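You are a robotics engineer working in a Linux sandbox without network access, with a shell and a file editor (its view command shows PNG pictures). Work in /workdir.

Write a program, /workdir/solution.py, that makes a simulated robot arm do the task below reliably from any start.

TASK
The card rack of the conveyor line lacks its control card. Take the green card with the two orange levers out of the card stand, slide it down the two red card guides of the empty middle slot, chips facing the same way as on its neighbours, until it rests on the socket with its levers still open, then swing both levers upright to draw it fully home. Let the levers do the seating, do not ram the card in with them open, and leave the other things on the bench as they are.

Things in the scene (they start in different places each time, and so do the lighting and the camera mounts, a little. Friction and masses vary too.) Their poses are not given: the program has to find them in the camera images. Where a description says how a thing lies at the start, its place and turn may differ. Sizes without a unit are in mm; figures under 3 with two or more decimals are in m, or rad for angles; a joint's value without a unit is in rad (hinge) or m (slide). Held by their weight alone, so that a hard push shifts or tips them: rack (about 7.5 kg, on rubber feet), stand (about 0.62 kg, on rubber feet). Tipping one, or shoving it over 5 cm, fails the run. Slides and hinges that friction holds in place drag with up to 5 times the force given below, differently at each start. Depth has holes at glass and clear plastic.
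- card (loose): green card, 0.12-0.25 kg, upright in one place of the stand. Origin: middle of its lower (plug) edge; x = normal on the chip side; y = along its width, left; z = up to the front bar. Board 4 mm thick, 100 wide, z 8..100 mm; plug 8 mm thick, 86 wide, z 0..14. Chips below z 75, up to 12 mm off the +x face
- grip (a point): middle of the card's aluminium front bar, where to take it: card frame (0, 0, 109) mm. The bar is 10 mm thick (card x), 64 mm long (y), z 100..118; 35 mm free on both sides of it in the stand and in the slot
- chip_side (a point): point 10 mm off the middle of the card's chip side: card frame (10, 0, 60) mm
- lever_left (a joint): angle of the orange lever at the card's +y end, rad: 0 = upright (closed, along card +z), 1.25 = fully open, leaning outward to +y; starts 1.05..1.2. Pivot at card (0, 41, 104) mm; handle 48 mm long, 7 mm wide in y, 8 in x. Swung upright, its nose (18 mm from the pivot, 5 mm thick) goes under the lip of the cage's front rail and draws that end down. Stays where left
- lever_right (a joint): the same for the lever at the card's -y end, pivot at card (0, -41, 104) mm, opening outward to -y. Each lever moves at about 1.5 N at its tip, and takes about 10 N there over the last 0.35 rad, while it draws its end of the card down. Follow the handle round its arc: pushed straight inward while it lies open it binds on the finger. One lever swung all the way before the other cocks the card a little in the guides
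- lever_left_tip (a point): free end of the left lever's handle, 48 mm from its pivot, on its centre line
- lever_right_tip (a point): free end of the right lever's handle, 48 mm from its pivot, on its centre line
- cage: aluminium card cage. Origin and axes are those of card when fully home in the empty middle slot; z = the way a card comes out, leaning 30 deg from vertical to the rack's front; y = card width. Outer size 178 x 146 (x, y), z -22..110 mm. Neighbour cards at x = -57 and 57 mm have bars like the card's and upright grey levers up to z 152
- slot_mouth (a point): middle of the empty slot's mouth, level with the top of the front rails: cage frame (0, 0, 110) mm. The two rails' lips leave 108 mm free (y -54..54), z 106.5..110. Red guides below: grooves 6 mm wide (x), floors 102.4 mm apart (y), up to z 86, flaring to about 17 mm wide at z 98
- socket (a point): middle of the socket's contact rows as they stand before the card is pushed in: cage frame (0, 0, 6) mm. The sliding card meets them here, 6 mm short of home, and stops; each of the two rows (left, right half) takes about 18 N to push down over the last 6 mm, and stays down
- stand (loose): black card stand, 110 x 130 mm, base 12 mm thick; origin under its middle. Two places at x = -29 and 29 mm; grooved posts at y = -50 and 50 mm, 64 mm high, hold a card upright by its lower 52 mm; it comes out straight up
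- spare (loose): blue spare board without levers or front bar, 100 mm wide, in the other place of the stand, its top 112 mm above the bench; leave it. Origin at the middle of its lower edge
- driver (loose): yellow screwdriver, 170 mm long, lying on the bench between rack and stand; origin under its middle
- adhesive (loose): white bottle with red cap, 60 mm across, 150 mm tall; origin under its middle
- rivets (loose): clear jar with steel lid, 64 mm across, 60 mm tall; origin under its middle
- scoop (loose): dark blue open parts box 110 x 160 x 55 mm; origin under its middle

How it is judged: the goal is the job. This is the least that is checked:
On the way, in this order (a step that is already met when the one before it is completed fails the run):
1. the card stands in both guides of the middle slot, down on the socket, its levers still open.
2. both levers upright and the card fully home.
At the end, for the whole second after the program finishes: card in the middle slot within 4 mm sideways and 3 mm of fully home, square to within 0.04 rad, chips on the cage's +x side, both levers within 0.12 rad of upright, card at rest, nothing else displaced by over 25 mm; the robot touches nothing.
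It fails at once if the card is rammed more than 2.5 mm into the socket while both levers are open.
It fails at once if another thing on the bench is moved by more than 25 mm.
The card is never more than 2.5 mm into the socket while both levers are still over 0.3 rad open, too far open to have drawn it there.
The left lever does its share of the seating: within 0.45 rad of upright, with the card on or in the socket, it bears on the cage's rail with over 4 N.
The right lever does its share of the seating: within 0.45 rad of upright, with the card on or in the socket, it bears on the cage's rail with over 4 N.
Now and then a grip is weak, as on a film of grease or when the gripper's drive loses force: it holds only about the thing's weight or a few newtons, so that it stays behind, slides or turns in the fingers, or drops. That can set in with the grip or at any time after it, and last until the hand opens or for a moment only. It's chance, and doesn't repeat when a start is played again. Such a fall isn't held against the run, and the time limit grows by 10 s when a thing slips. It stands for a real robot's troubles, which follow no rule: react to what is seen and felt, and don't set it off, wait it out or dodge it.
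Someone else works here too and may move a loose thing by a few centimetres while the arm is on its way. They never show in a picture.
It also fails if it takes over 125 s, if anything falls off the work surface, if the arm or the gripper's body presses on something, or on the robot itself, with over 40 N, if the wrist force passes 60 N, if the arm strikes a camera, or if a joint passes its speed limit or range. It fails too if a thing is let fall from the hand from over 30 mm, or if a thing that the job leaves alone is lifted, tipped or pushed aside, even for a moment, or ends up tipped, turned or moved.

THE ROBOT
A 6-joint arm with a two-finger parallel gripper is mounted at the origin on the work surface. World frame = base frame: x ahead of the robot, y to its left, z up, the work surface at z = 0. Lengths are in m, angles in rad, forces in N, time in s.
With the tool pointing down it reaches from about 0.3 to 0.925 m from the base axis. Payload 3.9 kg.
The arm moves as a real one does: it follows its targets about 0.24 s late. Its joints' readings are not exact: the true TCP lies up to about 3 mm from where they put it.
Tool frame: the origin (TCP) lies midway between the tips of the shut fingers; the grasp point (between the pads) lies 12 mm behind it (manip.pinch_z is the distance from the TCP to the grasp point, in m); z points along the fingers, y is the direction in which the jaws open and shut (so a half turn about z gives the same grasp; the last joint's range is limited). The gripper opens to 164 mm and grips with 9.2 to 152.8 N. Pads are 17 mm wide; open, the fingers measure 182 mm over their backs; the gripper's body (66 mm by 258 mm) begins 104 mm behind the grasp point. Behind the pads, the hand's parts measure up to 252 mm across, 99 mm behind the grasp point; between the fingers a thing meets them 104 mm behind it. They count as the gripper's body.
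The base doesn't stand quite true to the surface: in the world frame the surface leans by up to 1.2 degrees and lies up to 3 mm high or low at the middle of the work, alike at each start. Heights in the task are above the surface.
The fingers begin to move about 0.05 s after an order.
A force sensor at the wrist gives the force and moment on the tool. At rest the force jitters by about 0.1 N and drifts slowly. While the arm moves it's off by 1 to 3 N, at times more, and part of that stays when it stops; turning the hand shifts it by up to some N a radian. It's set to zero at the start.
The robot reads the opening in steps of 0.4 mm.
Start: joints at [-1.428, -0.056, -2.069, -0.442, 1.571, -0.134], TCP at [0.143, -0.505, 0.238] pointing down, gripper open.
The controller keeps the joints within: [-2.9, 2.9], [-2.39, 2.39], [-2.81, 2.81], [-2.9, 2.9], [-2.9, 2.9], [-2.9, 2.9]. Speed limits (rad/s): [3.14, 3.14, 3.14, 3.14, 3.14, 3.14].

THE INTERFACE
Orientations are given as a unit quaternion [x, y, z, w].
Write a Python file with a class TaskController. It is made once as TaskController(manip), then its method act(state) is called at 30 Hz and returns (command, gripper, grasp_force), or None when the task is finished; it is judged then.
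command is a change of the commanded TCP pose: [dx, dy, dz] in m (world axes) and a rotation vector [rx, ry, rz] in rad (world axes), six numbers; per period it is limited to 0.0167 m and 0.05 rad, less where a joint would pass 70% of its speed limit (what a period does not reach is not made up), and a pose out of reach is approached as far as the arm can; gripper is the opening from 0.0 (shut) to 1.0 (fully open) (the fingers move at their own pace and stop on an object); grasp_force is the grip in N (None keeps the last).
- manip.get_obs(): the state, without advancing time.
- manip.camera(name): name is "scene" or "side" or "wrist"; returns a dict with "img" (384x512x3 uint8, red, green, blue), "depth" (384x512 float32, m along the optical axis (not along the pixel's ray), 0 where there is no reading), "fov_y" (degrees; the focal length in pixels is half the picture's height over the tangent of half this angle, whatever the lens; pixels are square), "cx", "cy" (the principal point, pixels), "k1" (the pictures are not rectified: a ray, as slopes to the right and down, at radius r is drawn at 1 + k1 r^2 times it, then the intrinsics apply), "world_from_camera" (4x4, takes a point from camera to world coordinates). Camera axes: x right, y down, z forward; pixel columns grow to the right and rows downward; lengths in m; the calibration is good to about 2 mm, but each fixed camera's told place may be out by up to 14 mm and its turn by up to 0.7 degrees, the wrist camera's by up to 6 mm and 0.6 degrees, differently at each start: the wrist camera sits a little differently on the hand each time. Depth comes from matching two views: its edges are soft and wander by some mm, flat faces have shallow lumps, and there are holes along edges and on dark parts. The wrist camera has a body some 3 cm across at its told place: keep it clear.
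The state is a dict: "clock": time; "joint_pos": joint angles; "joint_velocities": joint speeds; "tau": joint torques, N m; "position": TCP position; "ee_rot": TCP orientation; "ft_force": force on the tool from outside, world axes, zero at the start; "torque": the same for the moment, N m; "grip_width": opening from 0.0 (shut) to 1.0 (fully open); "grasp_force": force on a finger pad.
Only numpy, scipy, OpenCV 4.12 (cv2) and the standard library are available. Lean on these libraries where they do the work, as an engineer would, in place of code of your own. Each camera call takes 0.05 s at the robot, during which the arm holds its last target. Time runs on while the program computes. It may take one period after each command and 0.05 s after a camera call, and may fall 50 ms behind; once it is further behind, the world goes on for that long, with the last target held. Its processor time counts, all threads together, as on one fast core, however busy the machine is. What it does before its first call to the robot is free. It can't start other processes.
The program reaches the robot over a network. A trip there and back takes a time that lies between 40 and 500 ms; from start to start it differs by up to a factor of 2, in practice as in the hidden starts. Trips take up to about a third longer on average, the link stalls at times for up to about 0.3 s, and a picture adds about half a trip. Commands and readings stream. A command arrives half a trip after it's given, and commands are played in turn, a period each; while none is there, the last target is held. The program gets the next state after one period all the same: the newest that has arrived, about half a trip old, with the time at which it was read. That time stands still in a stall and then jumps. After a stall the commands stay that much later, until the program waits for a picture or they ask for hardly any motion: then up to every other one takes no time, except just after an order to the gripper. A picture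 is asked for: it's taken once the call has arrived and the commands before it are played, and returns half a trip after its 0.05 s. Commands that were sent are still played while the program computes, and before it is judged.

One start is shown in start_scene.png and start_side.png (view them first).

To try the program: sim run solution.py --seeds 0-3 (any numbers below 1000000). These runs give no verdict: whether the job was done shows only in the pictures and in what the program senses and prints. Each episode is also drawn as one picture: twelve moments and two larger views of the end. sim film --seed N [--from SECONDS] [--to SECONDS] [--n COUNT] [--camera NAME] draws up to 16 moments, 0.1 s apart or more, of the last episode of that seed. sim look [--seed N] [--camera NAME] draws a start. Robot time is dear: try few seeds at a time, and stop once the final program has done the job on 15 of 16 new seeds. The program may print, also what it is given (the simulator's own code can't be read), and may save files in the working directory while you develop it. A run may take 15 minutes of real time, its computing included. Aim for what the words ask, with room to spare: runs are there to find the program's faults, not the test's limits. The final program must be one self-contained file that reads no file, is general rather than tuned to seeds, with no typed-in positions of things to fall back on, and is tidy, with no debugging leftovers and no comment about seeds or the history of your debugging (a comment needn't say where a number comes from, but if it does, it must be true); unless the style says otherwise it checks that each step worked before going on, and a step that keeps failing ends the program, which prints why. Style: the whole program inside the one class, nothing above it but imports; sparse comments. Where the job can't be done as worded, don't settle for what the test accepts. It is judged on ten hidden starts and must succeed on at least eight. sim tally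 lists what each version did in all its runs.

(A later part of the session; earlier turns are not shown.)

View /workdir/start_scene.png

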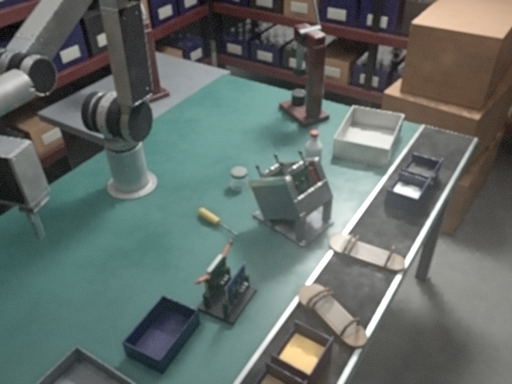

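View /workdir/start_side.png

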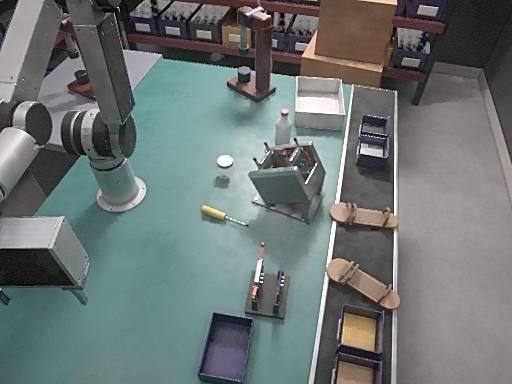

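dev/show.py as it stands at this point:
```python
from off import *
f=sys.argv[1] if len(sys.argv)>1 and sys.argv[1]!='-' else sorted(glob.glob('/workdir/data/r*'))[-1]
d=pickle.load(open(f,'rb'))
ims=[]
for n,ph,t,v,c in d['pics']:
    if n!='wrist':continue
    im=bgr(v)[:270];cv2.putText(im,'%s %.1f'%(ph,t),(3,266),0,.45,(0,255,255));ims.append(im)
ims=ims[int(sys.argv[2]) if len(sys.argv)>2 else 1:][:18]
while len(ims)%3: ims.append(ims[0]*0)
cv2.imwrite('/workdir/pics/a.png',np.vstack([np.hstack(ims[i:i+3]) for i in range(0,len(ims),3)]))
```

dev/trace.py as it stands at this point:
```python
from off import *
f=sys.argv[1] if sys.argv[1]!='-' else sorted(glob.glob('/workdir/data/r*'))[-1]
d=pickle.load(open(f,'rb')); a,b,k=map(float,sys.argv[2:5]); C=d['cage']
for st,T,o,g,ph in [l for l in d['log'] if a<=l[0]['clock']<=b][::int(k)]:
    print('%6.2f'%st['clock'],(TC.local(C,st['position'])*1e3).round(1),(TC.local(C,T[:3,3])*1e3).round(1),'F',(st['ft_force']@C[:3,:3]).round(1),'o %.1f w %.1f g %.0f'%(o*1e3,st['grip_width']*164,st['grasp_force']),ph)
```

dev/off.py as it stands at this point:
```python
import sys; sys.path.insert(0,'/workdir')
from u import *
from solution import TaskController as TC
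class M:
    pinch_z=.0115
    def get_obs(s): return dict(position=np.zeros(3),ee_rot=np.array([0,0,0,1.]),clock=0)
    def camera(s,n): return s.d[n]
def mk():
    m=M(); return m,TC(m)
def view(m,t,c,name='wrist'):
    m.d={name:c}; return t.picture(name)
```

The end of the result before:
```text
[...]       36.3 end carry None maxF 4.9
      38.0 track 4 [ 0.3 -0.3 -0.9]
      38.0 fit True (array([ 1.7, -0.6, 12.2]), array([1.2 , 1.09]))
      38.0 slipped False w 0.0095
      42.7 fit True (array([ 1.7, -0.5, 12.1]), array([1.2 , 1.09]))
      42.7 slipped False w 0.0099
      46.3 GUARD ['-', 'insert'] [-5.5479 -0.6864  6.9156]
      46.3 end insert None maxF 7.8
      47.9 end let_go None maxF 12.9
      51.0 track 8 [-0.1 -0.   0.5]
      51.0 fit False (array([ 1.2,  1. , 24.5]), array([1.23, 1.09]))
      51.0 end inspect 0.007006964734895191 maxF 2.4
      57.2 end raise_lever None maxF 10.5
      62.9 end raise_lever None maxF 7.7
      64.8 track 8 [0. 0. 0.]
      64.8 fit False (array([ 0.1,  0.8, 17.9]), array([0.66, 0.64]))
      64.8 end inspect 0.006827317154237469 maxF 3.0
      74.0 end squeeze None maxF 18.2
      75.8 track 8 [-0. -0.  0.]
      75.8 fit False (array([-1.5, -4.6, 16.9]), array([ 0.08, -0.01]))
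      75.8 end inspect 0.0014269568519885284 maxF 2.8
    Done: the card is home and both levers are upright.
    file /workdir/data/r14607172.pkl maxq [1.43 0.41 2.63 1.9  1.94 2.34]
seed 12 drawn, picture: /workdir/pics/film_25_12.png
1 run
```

```bash
cd /workdir/dev; python3 show.py /workdir/data/r14555624.pkl 7; python3 trace.py /workdir/data/r14555624.pkl 39 48.5 5;  python3 trace.py /workdir/data/r14555624.pkl 68 75 5; echo; python3 trace.py /workdir/data/r14607172.pkl 42.5 47.5 4;python3 trace.py /workdir/data/r14607172.pkl 67 74 5
```

View /workdir/pics/a.png

```text
 39.08 [ -0.2  -4.8 227.6] [ -0.1  -4.8 226.4] F [-1.8 -0.8 -1.3] o 0.0 w 9.9 g 20 insert/follow
 39.23 [ -0.3  -4.8 227.6] [  0.6  -4.8 215.8] F [-1.7 -0.9 -1.3] o 0.0 w 9.9 g 20 insert/follow
 39.42 [ -0.2  -4.7 227.5] [  1.   -4.8 208.8] F [-2.  -1.2 -1. ] o 0.0 w 9.9 g 20 insert/follow
 39.58 [  0.2  -4.4 224.2] [  1.   -4.8 205.5] F [-1.8 -0.9 -0.8] o 0.0 w 9.9 g 20 insert/follow
 39.75 [  0.6  -4.6 215.7] [  1.   -4.8 202.2] F [-2.3 -0.9 -2.1] o 0.0 w 9.9 g 15 insert/follow
 39.92 [  0.9  -4.7 209.7] [  1.   -4.8 198.9] F [-1.6 -0.7 -1.7] o 0.0 w 9.9 g 15 insert/follow
 40.09 [  1.1  -4.8 205.6] [  1.   -4.8 195.7] F [-1.6 -0.7 -1.4] o 0.0 w 9.9 g 15 insert/follow
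 40.26 [  1.   -4.8 202.1] [  1.   -4.8 192.4] F [-1.6 -1.  -1.1] o 0.0 w 9.9 g 15 insert/follow
 40.38 [  1.   -4.8 199.8] [  1.   -4.8 189.1] F [-2.4 -1.1 -1.9] o 0.0 w 9.9 g 15 insert/follow
 40.58 [  1.   -4.8 195.7] [  1.   -4.8 185.8] F [-1.6 -0.9 -1.2] o 0.0 w 9.9 g 15 insert/follow
 40.73 [  1.   -4.8 193. ] [  1.   -4.8 182.5] F [-1.9 -1.5 -1.4] o 0.0 w 9.9 g 15 insert/follow
 40.92 [  1.   -4.8 189.1] [  1.   -4.8 179.3] F [-2.  -1.1 -1.6] o 0.0 w 9.9 g 15 insert/follow
 41.08 [  0.9  -4.8 186.4] [  1.   -4.8 176. ] F [-2.1 -0.8 -1.7] o 0.0 w 9.9 g 15 insert/follow
 41.23 [  1.   -4.8 184.1] [  1.   -4.8 172.7] F [-1.5 -1.3 -1.8] o 0.0 w 9.9 g 15 insert/follow
 41.42 [  1.   -4.8 180.7] [  1.   -4.8 169.4] F [-1.5 -0.9 -0.9] o 0.0 w 9.9 g 15 insert/follow
 41.58 [  1.   -4.8 177.4] [  1.   -4.8 166.7] F [-1.8 -1.  -1.3] o 0.0 w 9.9 g 15 insert/follow
 41.76 [  1.   -4.8 174. ] [  1.   -4.8 163.6] F [-1.  -0.9 -1.2] o 0.0 w 9.9 g 15 insert/follow
 41.92 [  1.   -4.8 170.8] [  1.   -4.8 157. ] F [-2.2 -0.8 -1.7] o 0.0 w 9.9 g 10 insert/follow
 42.08 [  1.   -4.8 167.9] [  1.   -4.8 148.4] F [-1.9 -1.2 -1.3] o 0.0 w 9.9 g 10 insert/follow
 42.26 [  1.1  -4.8 164.7] [  1.   -4.8 140. ] F [-1.6 -0.7 -1.4] o 0.0 w 9.9 g 10 insert/follow
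 42.42 [  1.1  -4.8 159.5] [  1.   -4.9 134. ] F [-1.8 -0.8 -1.4] o 0.0 w 9.9 g 10 insert/follow
 42.57 [  1.1  -4.7 152.7] [  1.   -4.9 131.8] F [-1.9 -0.6 -2.5] o 0.0 w 9.9 g 10 insert/follow
 42.73 [  1.   -4.8 144.5] [  1.   -4.9 131.8] F [-1.3 -0.5 -1.9] o 0.0 w 9.9 g 10 insert/look
 42.90 [  1.   -4.8 137.5] [  1.   -4.9 131.8] F [-1.8 -1.3 -1.3] o 0.0 w 9.9 g 10 insert/look
 43.08 [  0.9  -4.9 133.2] [  1.   -4.9 131.8] F [-1.8 -1.  -1.7] o 0.0 w 9.9 g 10 insert/look
 43.24 [  1.   -4.8 132.2] [  1.   -4.9 131.8] F [-1.7 -0.7 -1.6] o 0.0 w 9.9 g 10 insert/look
 43.92 [  1.   -4.8 131.8] [  1.   -4.8 131.7] F [-1.3 -0.8 -1.6] o 0.0 w 9.9 g 10 insert/follow
 44.08 [  0.9  -4.8 131.7] [  1.   -4.9 130.1] F [-1.2 -1.4 -1.7] o 0.0 w 9.9 g 10 insert/follow
 44.24 [  0.9  -4.8 131.7] [  1.   -5.2 126.4] F [-1.5 -1.2 -1.8] o 0.0 w 9.9 g 10 insert/follow
 44.38 [  0.9  -4.8 131.5] [  1.   -5.5 121.6] F [-1.8 -1.3 -1.7] o 0.0 w 9.9 g 10 insert/follow
 44.58 [  1.   -5.  129.5] [  1.   -5.8 116.5] F [-1.6 -1.  -1.3] o 0.0 w 9.9 g 10 insert/follow
 44.74 [  1.   -5.2 126. ] [  1.   -6.  112.2] F [-1.7 -1.1 -2. ] o 0.0 w 9.9 g 10 insert/follow
 44.87 [  1.   -5.4 122.6] [  1.   -6.2 109.7] F [-1.3 -1.4 -2. ] o 0.0 w 9.9 g 10 insert/follow
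 45.06 [  1.   -5.7 117. ] [  1.   -6.2 109.3] F [-1.8 -1.3 -2. ] o 0.0 w 9.9 g 10 insert
 45.24 [  1.   -6.1 112.9] [  1.   -6.2 109.3] F [-1.7 -2.8  3. ] o 0.0 w 9.9 g 10 insert
 45.39 [  2.1  -7.2 111.5] [  1.   -6.2 109.3] F [-7.3 -5.3 20.8] o 0.0 w 9.9 g 10 insert
 45.58 [  2.1  -6.9 110.6] [  1.   -6.2 109.3] F [-7.8 -2.6 21.9] o 0.0 w 9.9 g 10 insert
 45.74 [  2.1  -6.9 110.4] [  1.   -6.2 109.1] F [-8.3 -2.3 23.8] o 0.0 w 9.9 g 10 insert/follow
 45.92 [  2.2  -6.9 110.4] [  1.   -6.2 108.8] F [-8.7 -2.5 24.5] o 0.0 w 9.9 g 10 insert/follow
 46.08 [  2.1  -6.9 110.3] [  1.   -6.2 108.4] F [-7.7 -2.1 21.9] o 0.0 w 9.9 g 10 insert/follow
 46.24 [  2.1  -6.8 110.2] [  1.   -6.2 108.1] F [-8.5 -1.8 23.4] o 0.0 w 9.9 g 10 insert/follow
 46.41 [  2.1  -6.7 109.9] [  1.   -6.2 107.8] F [-8.3 -1.3 23.5] o 0.0 w 9.9 g 10 insert/follow
 46.58 [  2.1  -6.6 109.5] [  1.   -6.2 107.5] F [-8.  -0.9 23.2] o 0.0 w 9.9 g 10 insert/follow
 46.75 [  2.1  -6.5 109.2] [  1.   -6.2 107.1] F [-8.3 -0.8 23.3] o 0.0 w 9.9 g 10 insert/follow
 46.89 [  2.1  -6.5 108.9] [  1.   -6.2 106.8] F [-7.9 -0.5 22.3] o 0.0 w 9.9 g 10 insert/follow
 47.08 [  2.1  -6.4 108.5] [  1.   -6.2 106.5] F [-7.6 -0.7 22.3] o 0.0 w 9.9 g 10 insert/follow
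 47.25 [  2.1  -6.4 108.2] [  1.   -6.2 106.3] F [-7.8 -0.4 22.6] o 0.0 w 9.9 g 10 let_go
 47.39 [  2.   -6.3 107.9] [  1.   -6.2 106.3] F [-7.8  0.  22.7] o 0.0 w 9.9 g 10 let_go
 47.58 [  2.   -6.3 107.6] [  1.   -6.2 106.3] F [-7.6  0.2 22.9] o 36.0 w 9.9 g 10 let_go
 47.74 [  2.   -6.3 107.4] [  1.   -6.2 106.3] F [-7.7  0.1 23.4] o 36.0 w 9.9 g 10 let_go
 47.89 [  1.8  -6.2 107.1] [  1.   -6.2 106.3] F [-1.9 -1.8  1.4] o 36.0 w 12.3 g 1 let_go
 47.93 [  1.6  -6.1 106.8] [  1.   -6.2 106.3] F [-0.6 -1.4  0.1] o 36.0 w 16.7 g 0 let_go
 48.21 [  1.   -6.4 106.3] [  1.   -6.2 110.8] F [-0.5 -0.9  0.6] o 36.0 w 35.8 g 0 let_go/follow
 48.41 [  0.8  -6.4 106.2] [  1.   -6.2 134.6] F [-0.5 -0.8  0.5] o 36.0 w 36.2 g 0 let_go/follow
 68.02 [ -3.4  -0.  136.3] [ -3.3   0.  134.6] F [-0.3 -0.   0.7] o 153.1 w 154.0 g 0 squeeze
 68.17 [ -3.2   0.  135.1] [ -3.3   0.  134.6] F [-0.6  0.1  0.6] o 153.1 w 153.2 g 0 squeeze
 68.32 [ -3.2   0.  134.8] [ -3.3   0.  136.2] F [-0.5  0.   0.4] o 152.1 w 153.2 g 0 squeeze
 68.47 [ -3.2   0.  134.7] [ -3.3   0.  137. ] F [-0.7  0.2  0.5] o 150.5 w 153.2 g 0 squeeze
 68.51 [ -3.2   0.  134.7] [ -3.3   0.  137.8] F [-0.8  0.2  0.5] o 148.7 w 153.2 g 0 squeeze
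 68.85 [ -3.9  -0.1 135.5] [ -3.3   0.  138.6] F [-0.6  0.2  0.6] o 147.0 w 152.0 g 0 squeeze
 69.02 [ -4.1  -0.2 136. ] [ -3.3   0.  139.4] F [-1.  -0.1  0.4] o 145.2 w 150.8 g 0 squeeze
 69.17 [ -3.6  -0.2 136.8] [ -3.3   0.  140.1] F [-0.7 -0.3 -0. ] o 143.4 w 149.2 g 0 squeeze
 69.33 [ -3.4  -0.2 137.6] [ -3.3   0.  140.8] F [-0.7 -0.5  0.2] o 141.5 w 147.6 g 0 squeeze
 69.50 [ -3.3  -0.1 138.4] [ -3.3   0.  141.4] F [-0.4 -0.1 -0.8] o 139.6 w 145.6 g 0 squeeze
 69.67 [ -3.4   0.  139.2] [ -3.3   0.  142. ] F [-0.4  0.6 -1.4] o 137.6 w 144.0 g 3 squeeze
 69.85 [ -3.3   0.1 140.1] [ -3.3   0.  142.6] F [-0.8  0.2  0.1] o 135.7 w 142.0 g 4 squeeze
 70.00 [ -3.2   0.1 140.7] [ -3.3   0.  143.2] F [-0.7  0.5  0.8] o 133.6 w 140.0 g 4 squeeze
 70.17 [ -3.3   0.1 141.4] [ -3.3   0.  143.8] F [-0.7  0.5  1.6] o 131.6 w 138.1 g 4 squeeze
 70.33 [ -3.2   0.2 142. ] [ -3.3   0.  144.5] F [-0.5  0.9  2.9] o 129.5 w 136.5 g 5 squeeze
 70.51 [ -3.1   0.2 142.7] [ -3.3   0.  145.2] F [-0.5  1.2  3.5] o 127.4 w 134.1 g 5 squeeze
 70.65 [ -3.2   0.2 143.1] [ -3.3   0.  145.8] F [-0.9  1.4  4. ] o 125.3 w 132.5 g 5 squeeze
 70.85 [ -3.2   0.2 143.9] [ -3.3   0.  146.5] F [-1.   2.1  4.4] o 123.1 w 130.1 g 5 squeeze
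 71.01 [ -3.3   0.2 144.5] [ -3.3   0.  147.2] F [-0.7  2.2  3.6] o 120.9 w 128.1 g 5 squeeze
 71.15 [ -3.3   0.2 145. ] [ -3.3   0.  147.7] F [-0.6  2.3  2.2] o 118.7 w 126.1 g 4 squeeze
 71.33 [ -3.4   0.2 145.7] [ -3.3   0.  148.1] F [ 0.2  2.5 -0.2] o 116.5 w 124.1 g 4 squeeze
 71.50 [ -3.5   0.1 146.3] [ -3.3   0.  147.9] F [ 0.7  2.  -2.7] o 114.2 w 121.7 g 5 squeeze
 71.67 [ -3.5   0.  147. ] [ -3.3   0.  147.4] F [ 0.9  2.  -5. ] o 111.9 w 119.4 g 6 squeeze
 71.83 [ -3.5  -0.2 147.4] [ -3.3   0.  146.7] F [ 1.7  1.5 -8.8] o 109.6 w 117.4 g 6 squeeze
 72.01 [ -3.6  -0.2 147.7] [ -3.3   0.  145.9] F [ 1.9  1.8 -9.8] o 107.3 w 115.0 g 9 squeeze
 72.17 [ -3.6  -0.2 147.7] [ -3.3   0.  145.2] F [ 1.9  1.9 -8.1] o 105.0 w 112.6 g 9 squeeze
 72.33 [ -3.5  -0.2 147.7] [ -3.3   0.  144.4] F [ 0.5  2.  -6.7] o 102.7 w 110.6 g 9 squeeze
 72.52 [ -2.9  -0.1 147.2] [ -3.3   0.  143.9] F [-3.   1.6  3.6] o 100.3 w 107.8 g 9 squeeze
 72.65 [ -2.    0.1 146.8] [ -3.3   0.  143.8] F [-2.3  1.  10.5] o 97.9 w 106.2 g 8 squeeze
 72.83 [ -1.2   0.3 146.3] [ -3.3   0.  143.9] F [-2.  -0.  15.9] o 95.6 w 103.4 g 8 squeeze
 73.01 [ -0.9   0.4 145.7] [ -3.3   0.  143.9] F [-1.5 -0.7 15.6] o 93.2 w 101.1 g 8 squeeze
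 73.17 [ -0.9   0.4 145.3] [ -3.3   0.  144.2] F [-1.2 -0.2 15.8] o 90.8 w 98.7 g 8 squeeze
 73.33 [ -0.9   0.4 145.1] [ -3.3   0.  144.7] F [-1.4 -0.2 15.7] o 88.4 w 96.7 g 7 squeeze
 73.47 [ -1.    0.4 145. ] [ -3.3   0.  145.2] F [-0.8 -0.2 12.2] o 86.0 w 94.3 g 8 squeeze
 73.63 [ -1.2   0.4 144.9] [ -3.3   0.  145.4] F [-0.8  0.1  8. ] o 85.0 w 92.3 g 8 squeeze
 73.83 [ -1.8   0.3 144.7] [ -3.3   0.  145.4] F [-0.3 -0.5  3.5] o 85.0 w 89.5 g 10 squeeze
 74.02 [ -2.8   0.1 144.6] [ -3.3   0.  145.4] F [ 2.6  0.2 -4.6] o 85.0 w 87.1 g 27 squeeze
 74.17 [ -3.4   0.  144.8] [ -3.3   0.  145.4] F [  5.1   2.3 -16.4] o 85.0 w 85.9 g 37 squeeze
 74.29 [ -3.4  -0.  144.8] [ -3.3   0.  145.4] F [  7.3   2.8 -20.7] o 110.9 w 85.9 g 38 squeeze
 74.52 [ -3.5  -0.1 144.9] [ -3.3   0.  145.4] F [  7.9   3.4 -22.7] o 110.9 w 85.9 g 38 squeeze
 74.67 [ -3.4  -0.1 144.9] [ -3.3   0.  145.4] F [  8.1   3.6 -23.1] o 110.9 w 85.9 g 38 squeeze
 74.84 [ -3.6  -0.1 145.1] [ -3.3   0.  145.4] F [-0.8 -0.1  0. ] o 110.9 w 103.0 g 0 squeeze

 42.71 [  0.1   0.  131.5] [  0.1   0.  131.5] F [-2.   0.2 -1.3] o 0.0 w 9.9 g 10 insert/follow
 42.85 [  0.    0.  131.5] [  0.1   0.  130.5] F [-2.   0.2 -1.2] o 0.0 w 9.9 g 10 insert/follow
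 42.96 [  0.1   0.1 131.5] [  0.1   0.  128.4] F [-2.   0.2 -1.4] o 0.0 w 9.9 g 10 insert/follow
 43.11 [  0.1   0.  131.5] [  0.1   0.  125.3] F [-2.   0.1 -1.3] o 0.0 w 9.9 g 10 insert/follow
 43.25 [  0.1   0.1 131.1] [  0.1   0.  121.6] F [-1.8  0.1 -1.2] o 0.0 w 9.9 g 10 insert/follow
 43.35 [  0.1   0.1 130.3] [  0.1   0.1 117.5] F [-1.5 -0.2 -1.6] o 0.0 w 9.9 g 10 insert/follow
 43.52 [  0.1   0.1 127.7] [  0.1   0.1 113.4] F [-1.5 -0.2 -1.9] o 0.0 w 9.9 g 10 insert/follow
 43.63 [  0.1   0.1 125.2] [  0.1   0.1 109.8] F [-1.4  0.3 -0.8] o 0.0 w 9.9 g 10 insert/follow
 43.77 [  0.1   0.1 121.3] [  0.1   0.1 106.9] F [-1.8  0.7 -1.5] o 0.0 w 9.9 g 10 insert/follow
 43.90 [  0.1   0.1 117.6] [  0.1   0.1 105.1] F [-1.6  0.2 -2.1] o 0.0 w 9.9 g 10 insert/follow
 44.01 [  0.1   0.1 114.4] [  0.1   0.1 104.5] F [-1.9 -0.1 -1.3] o 0.0 w 9.9 g 10 insert/follow
 44.17 [  0.1   0.1 110. ] [  0.1   0.1 104.5] F [-1.5  0.7 -1.6] o 0.0 w 9.9 g 10 insert
 44.31 [  0.1   0.1 107.3] [  0.1   0.1 104.5] F [-1.5 -0.  -1.7] o 0.0 w 9.9 g 10 insert
 44.44 [  0.1   0.1 105.6] [  0.1   0.1 104.5] F [-1.3 -0.3 -1.9] o 0.0 w 9.9 g 10 insert
 44.58 [  0.1   0.1 104.8] [  0.1   0.1 104.5] F [-1.3  0.1 -1.4] o 0.0 w 9.9 g 10 insert
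 44.70 [  0.2   0.1 104.6] [  0.1   0.1 104.2] F [-1.4  0.3 -1.7] o 0.0 w 9.9 g 10 insert/follow
 44.83 [  0.2   0.1 104.5] [  0.1   0.1 104. ] F [-1.2  0.3 -1.8] o 0.0 w 9.9 g 10 insert/follow
 44.97 [  0.1   0.1 104.5] [  0.1   0.1 103.7] F [-1.4  0.4 -1.8] o 0.0 w 9.9 g 10 insert/follow
 45.11 [  0.1   0.1 104.3] [  0.1   0.1 103.4] F [-1.3  0.2 -1.8] o 0.0 w 9.9 g 10 insert/follow
 45.25 [  0.1   0.1 104.1] [  0.1   0.1 103.2] F [-1.3  0.1 -1.6] o 0.0 w 9.9 g 10 insert/follow
 45.38 [  0.1   0.1 103.9] [  0.1   0.1 102.9] F [-1.6  0.1 -1.6] o 0.0 w 9.9 g 10 insert/follow
 45.52 [  0.1   0.1 103.6] [  0.1   0.1 102.7] F [-1.5 -0.  -1.7] o 0.0 w 9.9 g 10 insert/follow
 45.64 [  0.1   0.1 103.4] [  0.1   0.1 102.4] F [-1.6  0.1 -1.6] o 0.0 w 9.9 g 10 insert/follow
 45.77 [  0.1   0.1 103.1] [  0.1   0.1 102.1] F [-1.6 -0.  -1.7] o 0.0 w 9.9 g 10 insert/follow
 45.88 [  0.1   0.1 103. ] [  0.1   0.1 101.9] F [-1.5  0.2 -1.6] o 0.0 w 9.9 g 10 insert/follow
 46.05 [  0.2  -0.  102.7] [  0.1   0.1 101.6] F [-1.7 -0.7  0.7] o 0.0 w 9.9 g 10 insert/follow
 46.17 [  0.4  -0.2 102.6] [  0.2  -0.  102.4] F [-2.2 -1.3  4. ] o 0.0 w 9.9 g 10 insert/follow/follow
 46.30 [  0.6  -0.3 102.6] [  0.2  -0.  102.7] F [-2.2 -1.7  8.6] o 0.0 w 9.9 g 10 let_go
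 46.43 [  0.9  -0.3 102.5] [  0.2  -0.  102.7] F [-2.9 -1.  11.8] o 0.0 w 9.9 g 10 let_go
 46.58 [  1.   -0.3 102.5] [  0.2  -0.  102.7] F [-3.  -1.  12.5] o 36.0 w 9.9 g 10 let_go
 46.70 [  0.9  -0.3 102.5] [  0.2  -0.  102.7] F [-2.8 -1.   8.7] o 36.0 w 9.9 g 10 let_go
 46.75 [  0.9  -0.3 102.6] [  0.2  -0.  102.7] F [-2.8 -1.   7.7] o 36.0 w 9.9 g 10 let_go
 46.94 [  0.7  -0.2 102.5] [  0.2  -0.  102.7] F [-0.3  0.3  0.5] o 36.0 w 13.9 g 0 let_go
 47.09 [  0.6  -0.2 102.5] [  0.2  -0.  102.7] F [-0.6  0.2  0.3] o 36.0 w 32.6 g 0 let_go
 47.22 [  0.6  -0.1 102.6] [  0.2  -0.  103.2] F [-0.7  0.2  0.4] o 36.0 w 35.8 g 0 let_go/follow
 47.37 [  0.7  -0.1 102.7] [  0.2  -0.  114.8] F [-0.3  0.3  0.3] o 36.0 w 35.8 g 0 let_go/follow
 67.03 [ -3.2  -0.  135.6] [ -3.3   0.  136.5] F [-0.4 -0.4  0.6] o 151.5 w 152.0 g 0 squeeze
 67.15 [ -3.2   0.  135.5] [ -3.3   0.  137.3] F [-0.3 -0.5  0.5] o 149.8 w 152.0 g 0 squeeze
 67.37 [ -3.3   0.  135.3] [ -3.3   0.  138.1] F [-0.4 -0.4  0.4] o 148.1 w 151.6 g 0 squeeze
 67.53 [ -3.5   0.1 135.8] [ -3.3   0.  138.9] F [ 0.1 -0.2 -0. ] o 146.4 w 150.4 g 0 squeeze
 67.68 [ -3.6   0.3 136.9] [ -3.3   0.  139.7] F [-0.3 -0.   0.3] o 144.5 w 148.8 g 0 squeeze
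 67.84 [ -3.7   0.5 137.7] [ -3.3   0.  140.4] F [0.2 0.3 0.1] o 142.7 w 146.8 g 0 squeeze
 68.03 [ -3.8   0.4 138.6] [ -3.3   0.  141. ] F [ 0.2  0.1 -2.3] o 140.8 w 144.8 g 1 squeeze
 68.19 [ -4.    0.3 139.3] [ -3.3   0.  141.6] F [-0.1  1.1 -1. ] o 138.9 w 143.2 g 3 squeeze
 68.36 [ -3.7   0.3 140.2] [ -3.3   0.  142.3] F [-0.6  1.8  0.2] o 136.9 w 141.2 g 4 squeeze
 68.49 [ -3.5   0.3 140.8] [ -3.3   0.  142.9] F [-0.8  2.2  1. ] o 134.9 w 139.6 g 4 squeeze
 68.70 [ -3.3   0.3 141.6] [ -3.3   0.  143.6] F [-1.   3.1  1.7] o 132.9 w 137.3 g 4 squeeze
 68.78 [ -3.3   0.3 141.9] [ -3.3   0.  144.3] F [-1.1  3.2  2.5] o 130.8 w 136.5 g 4 squeeze
 69.03 [ -3.3   0.3 142.9] [ -3.3   0.  144.9] F [-0.5  3.8  2.2] o 128.8 w 133.7 g 4 squeeze
 69.20 [ -3.3   0.2 143.3] [ -3.3   0.  145.5] F [-0.7  3.8  1.4] o 126.6 w 132.9 g 4 squeeze
 69.35 [ -3.3   0.3 143.7] [ -3.3   0.  146.1] F [-1.   4.1  1.6] o 124.5 w 130.9 g 4 squeeze
 69.51 [ -3.3   0.2 144.3] [ -3.3   0.  146.6] F [-0.7  4.3  1.4] o 122.3 w 128.9 g 4 squeeze
 69.67 [ -3.3   0.2 145. ] [ -3.3   0.  147.1] F [-0.8  3.8  0.8] o 120.1 w 126.9 g 4 squeeze
 69.86 [ -3.3   0.1 145.6] [ -3.3   0.  147.6] F [-0.9  3.2  0.4] o 117.9 w 124.5 g 4 squeeze
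 70.03 [ -3.4  -0.  146.1] [ -3.3   0.  147.8] F [-0.7  3.1 -0.9] o 115.7 w 122.1 g 5 squeeze
 70.20 [ -3.5   0.1 146.7] [ -3.3   0.  147.4] F [-0.3  2.8 -3.5] o 113.4 w 120.2 g 6 squeeze
 70.37 [ -3.5   0.  147.1] [ -3.3   0.  146.9] F [ 0.3  2.7 -6.4] o 111.1 w 117.8 g 7 squeeze
 70.50 [ -3.6   0.  147.4] [ -3.3   0.  146.2] F [ 0.5  2.2 -8.9] o 108.8 w 116.2 g 9 squeeze
 70.60 [ -3.6   0.  147.5] [ -3.3   0.  145.5] F [ 0.6  2.1 -9.5] o 106.5 w 114.6 g 9 squeeze
 70.87 [ -3.6   0.1 147.5] [ -3.3   0.  144.6] F [ 0.8  2.3 -9.8] o 104.2 w 111.0 g 9 squeeze
 71.03 [ -3.5  -0.  147.2] [ -3.3   0.  143.9] F [-2.   3.4 -4. ] o 101.8 w 109.4 g 9 squeeze
 71.19 [ -3.   -0.2 146.8] [ -3.3   0.  143.6] F [-1.8  5.4  5.1] o 99.4 w 107.0 g 8 squeeze
 71.32 [ -2.7  -0.3 146.4] [ -3.3   0.  143.6] F [-3.3  5.8 11.7] o 97.1 w 105.4 g 8 squeeze
 71.53 [ -2.   -0.6 145.8] [ -3.3   0.  143.7] F [-2.3  5.  16.3] o 94.7 w 102.2 g 8 squeeze
 71.70 [ -1.7  -0.8 145.3] [ -3.3   0.  143.7] F [-2.2  5.8 17.1] o 92.3 w 99.9 g 7 squeeze
 71.86 [ -1.7  -0.8 145. ] [ -3.3   0.  144.1] F [-2.4  6.1 16.3] o 89.9 w 97.9 g 7 squeeze
 71.99 [ -1.7  -0.8 144.9] [ -3.3   0.  144.6] F [-1.9  6.5 14.8] o 87.5 w 95.9 g 7 squeeze
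 72.15 [ -1.8  -0.8 144.8] [ -3.3   0.  145.1] F [-1.6  6.9 10.7] o 85.1 w 93.5 g 8 squeeze
 72.32 [ -1.8  -0.7 144.7] [ -3.3   0.  145.1] F [-1.4  7.6  4.6] o 85.1 w 91.1 g 9 squeeze
 72.53 [ -2.3  -0.5 144.6] [ -3.3   0.  145.1] F [-0.2  5.6 -3.5] o 85.1 w 88.3 g 13 squeeze
 72.69 [ -2.6  -0.4 144.5] [ -3.3   0.  145.1] F [ 1.4  5.  -9. ] o 85.1 w 86.3 g 33 squeeze
 72.86 [ -2.8  -0.4 144.6] [ -3.3   0.  145.1] F [  3.4   3.9 -15.4] o 110.9 w 85.9 g 36 squeeze
 73.03 [ -3.   -0.3 144.6] [ -3.3   0.  145.1] F [  2.7   4.2 -16.1] o 110.9 w 85.9 g 36 squeeze
 73.14 [ -3.2  -0.4 144.6] [ -3.3   0.  145.1] F [  1.2   3.1 -14.5] o 110.9 w 85.9 g 35 squeeze
 73.37 [ -3.1  -1.  144.9] [ -3.3   0.  145.1] F [0.1 0.4 0.6] o 110.9 w 91.9 g 0 squeeze
 73.53 [ -2.9  -1.4 145.4] [ -3.    0.  145.8] F [-0.3 -0.2  0.6] o 110.9 w 109.4 g 0 squeeze/follow
 73.69 [ -2.7  -0.9 145.4] [  5.3   0.  165.4] F [-0.5 -0.2  0.5] o 110.9 w 111.0 g 0 squeeze/follow
 73.84 [ -2.7  -0.7 145.4] [ 15.    0.  188.5] F [-0.2 -0.   0.5] o 110.9 w 111.0 g 0 squeeze/follow
```

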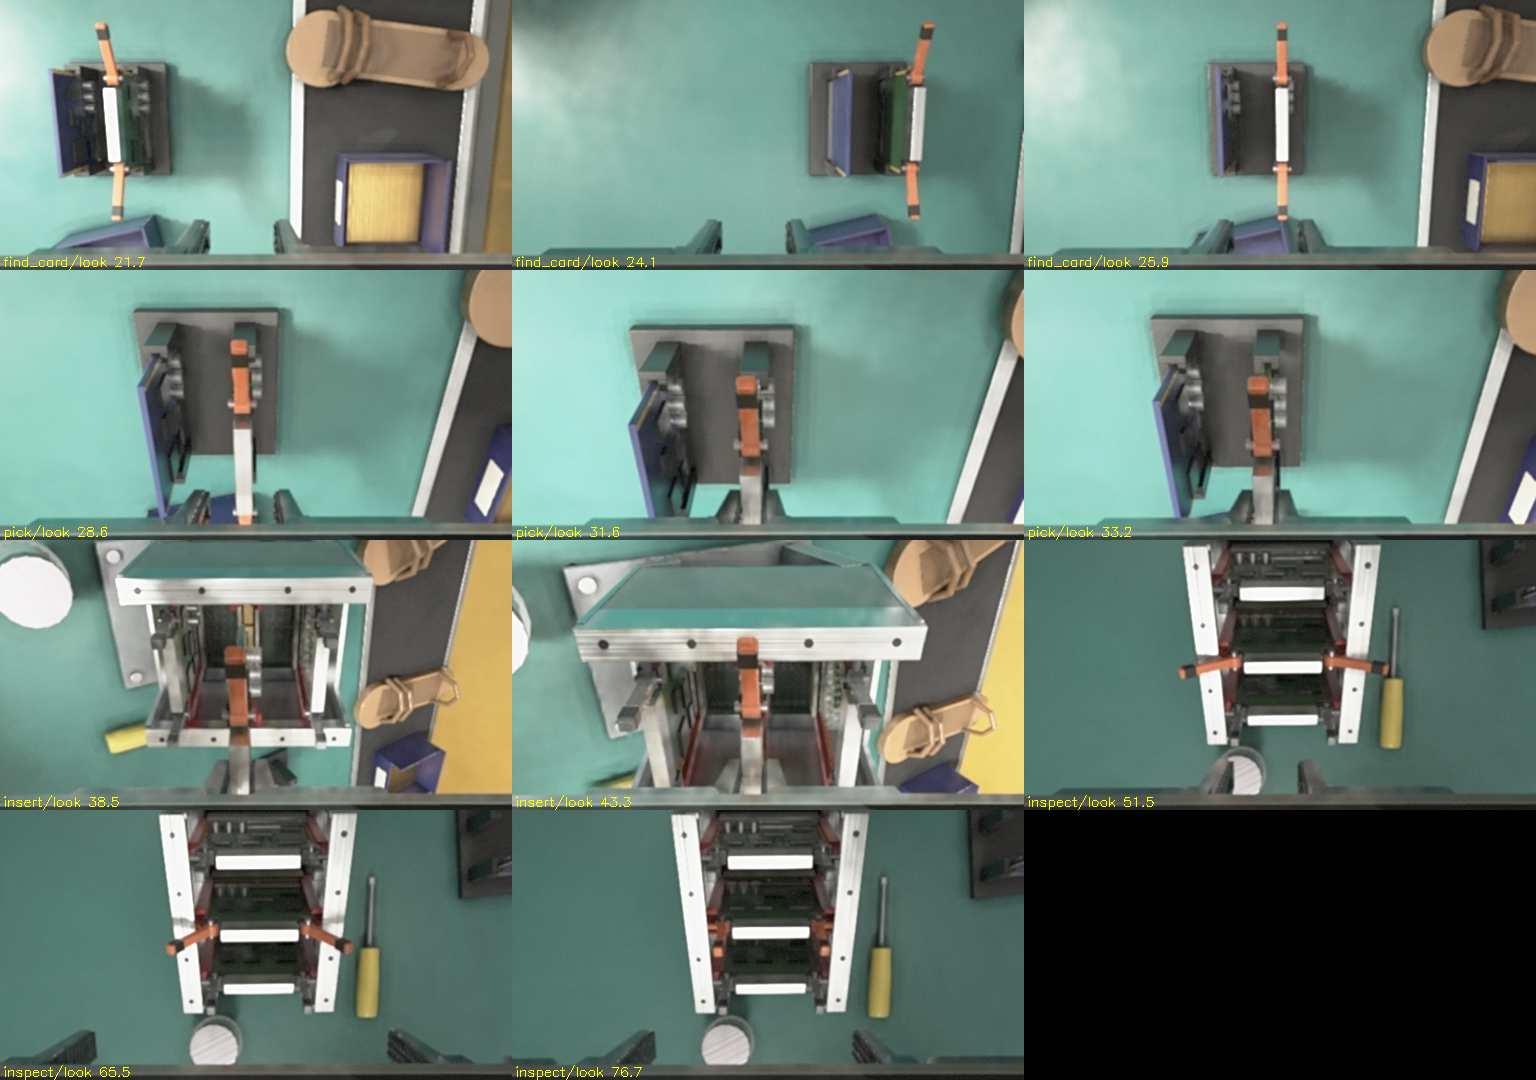

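```bash
cd /workdir/dev; python3 trace.py /workdir/data/r14555624.pkl 30 39.2 12; cat > t2.py <<'E'
from off import *
rows=[]
for f in sorted(glob.glob('/workdir/data/r*')):
    d=pickle.load(open(f,'rb')); m,t=mk(); t.mount_error=d['err']; t.mount=d['mount']; print(f)
    for i,(n,ph,tm,c,cage) in enumerate(d['pics']):
        if n!='wrist':continue
        v=view(m,t,c)
        if i==0:
            tcp=v['world_from_camera']@np.linalg.inv(t.mount); p=t.local(tcp,v['points'][v['valid']&(v['depth']<.26)])*1e3
            for s in(1,-1):
                q=p[(s*p[:,1]>78)&(s*p[:,1]<95)&(p[:,2]>-22)&(p[:,2]<-6)]; print(' finger',np.percentile(q[:,0],[50,90]),np.percentile(s*q[:,1],[10,50]))
        if ph.split('/')[0] in('survey','insert','inspect'):
            C=d['cage']; p=t.local(C,v['points']); k=v['valid']&(abs(abs(p[...,1])-.064)<.005)&(abs(p[...,0])<.08)&(abs(p[...,2]-.11)<.006)
            cam=t.local(C,v['pose'][:3,3]); sc=(cam[2]-.11)/(cam[2]-p[k][:,2])
            print(' ',ph,k.sum(),'z %.3f dz %.2f scale %.4f'%(np.median(v['depth'][k]),np.median(p[k][:,2]-.11)*1e3,np.median(sc)))
    ev=[e for e in d['ev'] if e[2]][1:]+[d['ev'][-1]]; row=[]
    for i,g,held,lv,r in ev[:1]+ev[-3:]:
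        v=view(m,t,d['pics'][i][3]); q=t.local(g,v['points'][v['valid']])*1e3; col=bgr(v)[v['valid']]; k=abs(q[:,0])<2.8
        im=np.full((260,800,3),255,'u1')
        Y,Z=np.meshgrid((np.arange(800)-400)/4e3,(155-np.arange(260)/4)/1e3)
        yz=t.local(r[0],t.apply(g,np.c_[Y.ravel()*0,Y.ravel(),Z.ravel()]))[:,1:]
        im[t.outline_distance(yz,r[1]).min(0).reshape(Y.shape)<.0002]=(255,0,0)
        for a,b in zip(q[k],col[k]): cv2.circle(im,(int(400+4*a[1]),int((155-a[2])*4)),1,(b*.8).tolist(),-1)
        row.append(im)
    rows.append(np.vstack(row))
cv2.imwrite('/workdir/pics/a.png',np.hstack(rows[-2:]))
E
python3 t2.py
```

View /workdir/pics/a.png

```text
 30.02 [  97.  -313.5    5.1] [  84.5 -313.3  -16.6] F [ 0.1 -1.   0.4] o 36.0 w 35.8 g 0 pick/follow
 30.42 [  86.6 -313.6  -12.7] [  83.7 -313.3  -17.9] F [-1.  -1.   0.7] o 36.0 w 35.8 g 0 pick
 30.81 [  83.8 -313.6  -17.6] [  83.7 -313.3  -17.9] F [-0.3 -1.1  0.5] o 0.0 w 35.8 g 0 pick
 31.20 [  83.6 -313.6  -17.9] [  83.7 -313.3  -17.9] F [-0.5 -0.9  0.8] o 0.0 w 29.0 g 0 pick
 32.01 [  83.6 -313.6  -17.9] [  83.7 -313.6  -17.7] F [-0.3 -1.3  0.8] o 0.0 w 9.5 g 50 pick/follow
 32.40 [  83.6 -313.6  -17.9] [  95.1 -313.6    1.9] F [-0.1 -1.2  1. ] o 0.0 w 9.5 g 50 pick/follow
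 32.83 [  91.  -313.4   -4.2] [  96.2 -313.6    3.7] F [-1.3  0.3 -1.6] o 0.0 w 9.5 g 50 pick/look
 33.21 [  95.8 -313.7    3.3] [  96.2 -313.6    3.7] F [-2.  -1.  -1.4] o 0.0 w 9.5 g 50 pick/look
 34.02 [  96.1 -313.7    3.8] [ 113.2 -313.7   33.5] F [-1.5 -1.  -1.3] o 0.0 w 9.5 g 50 carry/follow
 34.43 [ 105.2 -313.6   19.3] [ 158.7 -313.8  112.6] F [-1.8 -0.6 -2.7] o 0.0 w 9.5 g 50 carry/follow
 34.83 [ 142.6 -313.8   82.2] [ 201.4 -313.8  186.7] F [-2.  -1.  -2.7] o 0.0 w 9.5 g 50 carry/follow
 35.23 [ 189.6 -314.   163.7] [ 212.6 -309.8  207.7] F [-0.5 -0.4 -1.1] o 0.0 w 9.5 g 50 carry/follow
 35.62 [ 211.2 -313.   203.6] [ 195.2 -224.9  225. ] F [-1.2 -2.4 -1. ] o 0.0 w 9.5 g 50 carry/follow
 36.01 [ 205.3 -264.1  216.4] [ 136.6 -101.7  259.6] F [-1.  -2.3 -2.6] o 0.0 w 9.5 g 50 carry/follow
 36.40 [ 165.7 -149.3  245. ] [ 66.1 -25.3 287.6] F [-2.3 -1.1 -2.9] o 0.0 w 9.5 g 50 carry/follow
 36.81 [101.7 -57.7 275.2] [ 39.1  -5.5 295.2] F [-2.1 -1.2 -1. ] o 0.0 w 9.5 g 50 carry/follow
 37.23 [ 54.4 -15.6 291.6] [ 10.5  -5.1 246.2] F [-2.6 -0.7 -1.3] o 0.0 w 9.5 g 50 carry/follow
 37.62 [ 34.3  -5.5 284.7] [ -0.4  -4.9 227.6] F [-1.3 -0.5  0.4] o 0.0 w 9.9 g 20 insert/look
 38.01 [  6.2  -4.7 238. ] [ -0.4  -4.9 227.6] F [-2.3 -1.1 -2.5] o 0.0 w 9.9 g 20 insert/look
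 38.38 [  0.2  -4.8 228.2] [ -0.4  -4.9 227.6] F [-1.6 -1.3 -1.4] o 0.0 w 9.9 g 20 insert/look
/workdir/data/r14335916.pkl
 finger [5.9959 8.0194] [81.8086 82.5689]
 finger [4.4356 9.2114] [81.1937 81.988 ]
  survey/look 1995 z 0.456 dz -0.52 scale 0.9986
  survey/look 3701 z 0.362 dz 0.14 scale 1.0004
  survey/look 3128 z 0.351 dz -0.69 scale 0.9975
  survey/look 3021 z 0.354 dz 0.15 scale 1.0005
  survey/look 3723 z 0.366 dz -0.39 scale 0.9988
  insert/look 2275 z 0.336 dz -0.25 scale 0.9993
  insert/look 4854 z 0.235 dz -1.08 scale 0.9955
  inspect/look 3842 z 0.350 dz 0.03 scale 1.0001
  inspect/look 4091 z 0.353 dz -0.04 scale 0.9999
/workdir/data/r14555624.pkl
 finger [5.2982 8.2244] [82.8681 83.5706]
 finger [5.8404 9.0982] [82.0774 82.7582]
  survey/look 1962 z 0.450 dz -2.27 scale 0.9936
  survey/look 3420 z 0.375 dz -2.10 scale 0.9937
  survey/look 2964 z 0.365 dz -1.79 scale 0.9938
  survey/look 3042 z 0.363 dz -1.75 scale 0.9940
  survey/look 3599 z 0.377 dz -1.98 scale 0.9943
  insert/look 4405 z 0.297 dz -1.13 scale 0.9962
  insert/look 5208 z 0.217 dz -1.50 scale 0.9926
  inspect/look 3975 z 0.347 dz -1.56 scale 0.9953
  inspect/look 3901 z 0.346 dz -1.60 scale 0.9952
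  inspect/look 4219 z 0.349 dz -1.64 scale 0.9950
/workdir/data/r14607172.pkl
 finger [5.7598 7.8312] [82.434  83.3102]
 finger [5.2051 9.3425] [80.452  81.1854]
  survey/look 1810 z 0.446 dz 0.23 scale 1.0007
  survey/look 3457 z 0.373 dz 0.45 scale 1.0014
  survey/look 2743 z 0.362 dz -0.27 scale 0.9991
  survey/look 2861 z 0.364 dz 1.14 scale 1.0039
  survey/look 3626 z 0.373 dz 1.04 scale 1.0030
  insert/look 2233 z 0.339 dz 0.63 scale 1.0018
  insert/look 4334 z 0.246 dz -0.49 scale 0.9980
  inspect/look 3966 z 0.345 dz 0.88 scale 1.0027
  inspect/look 3875 z 0.344 dz 0.91 scale 1.0028
  inspect/look 4221 z 0.348 dz 0.91 scale 1.0027
```

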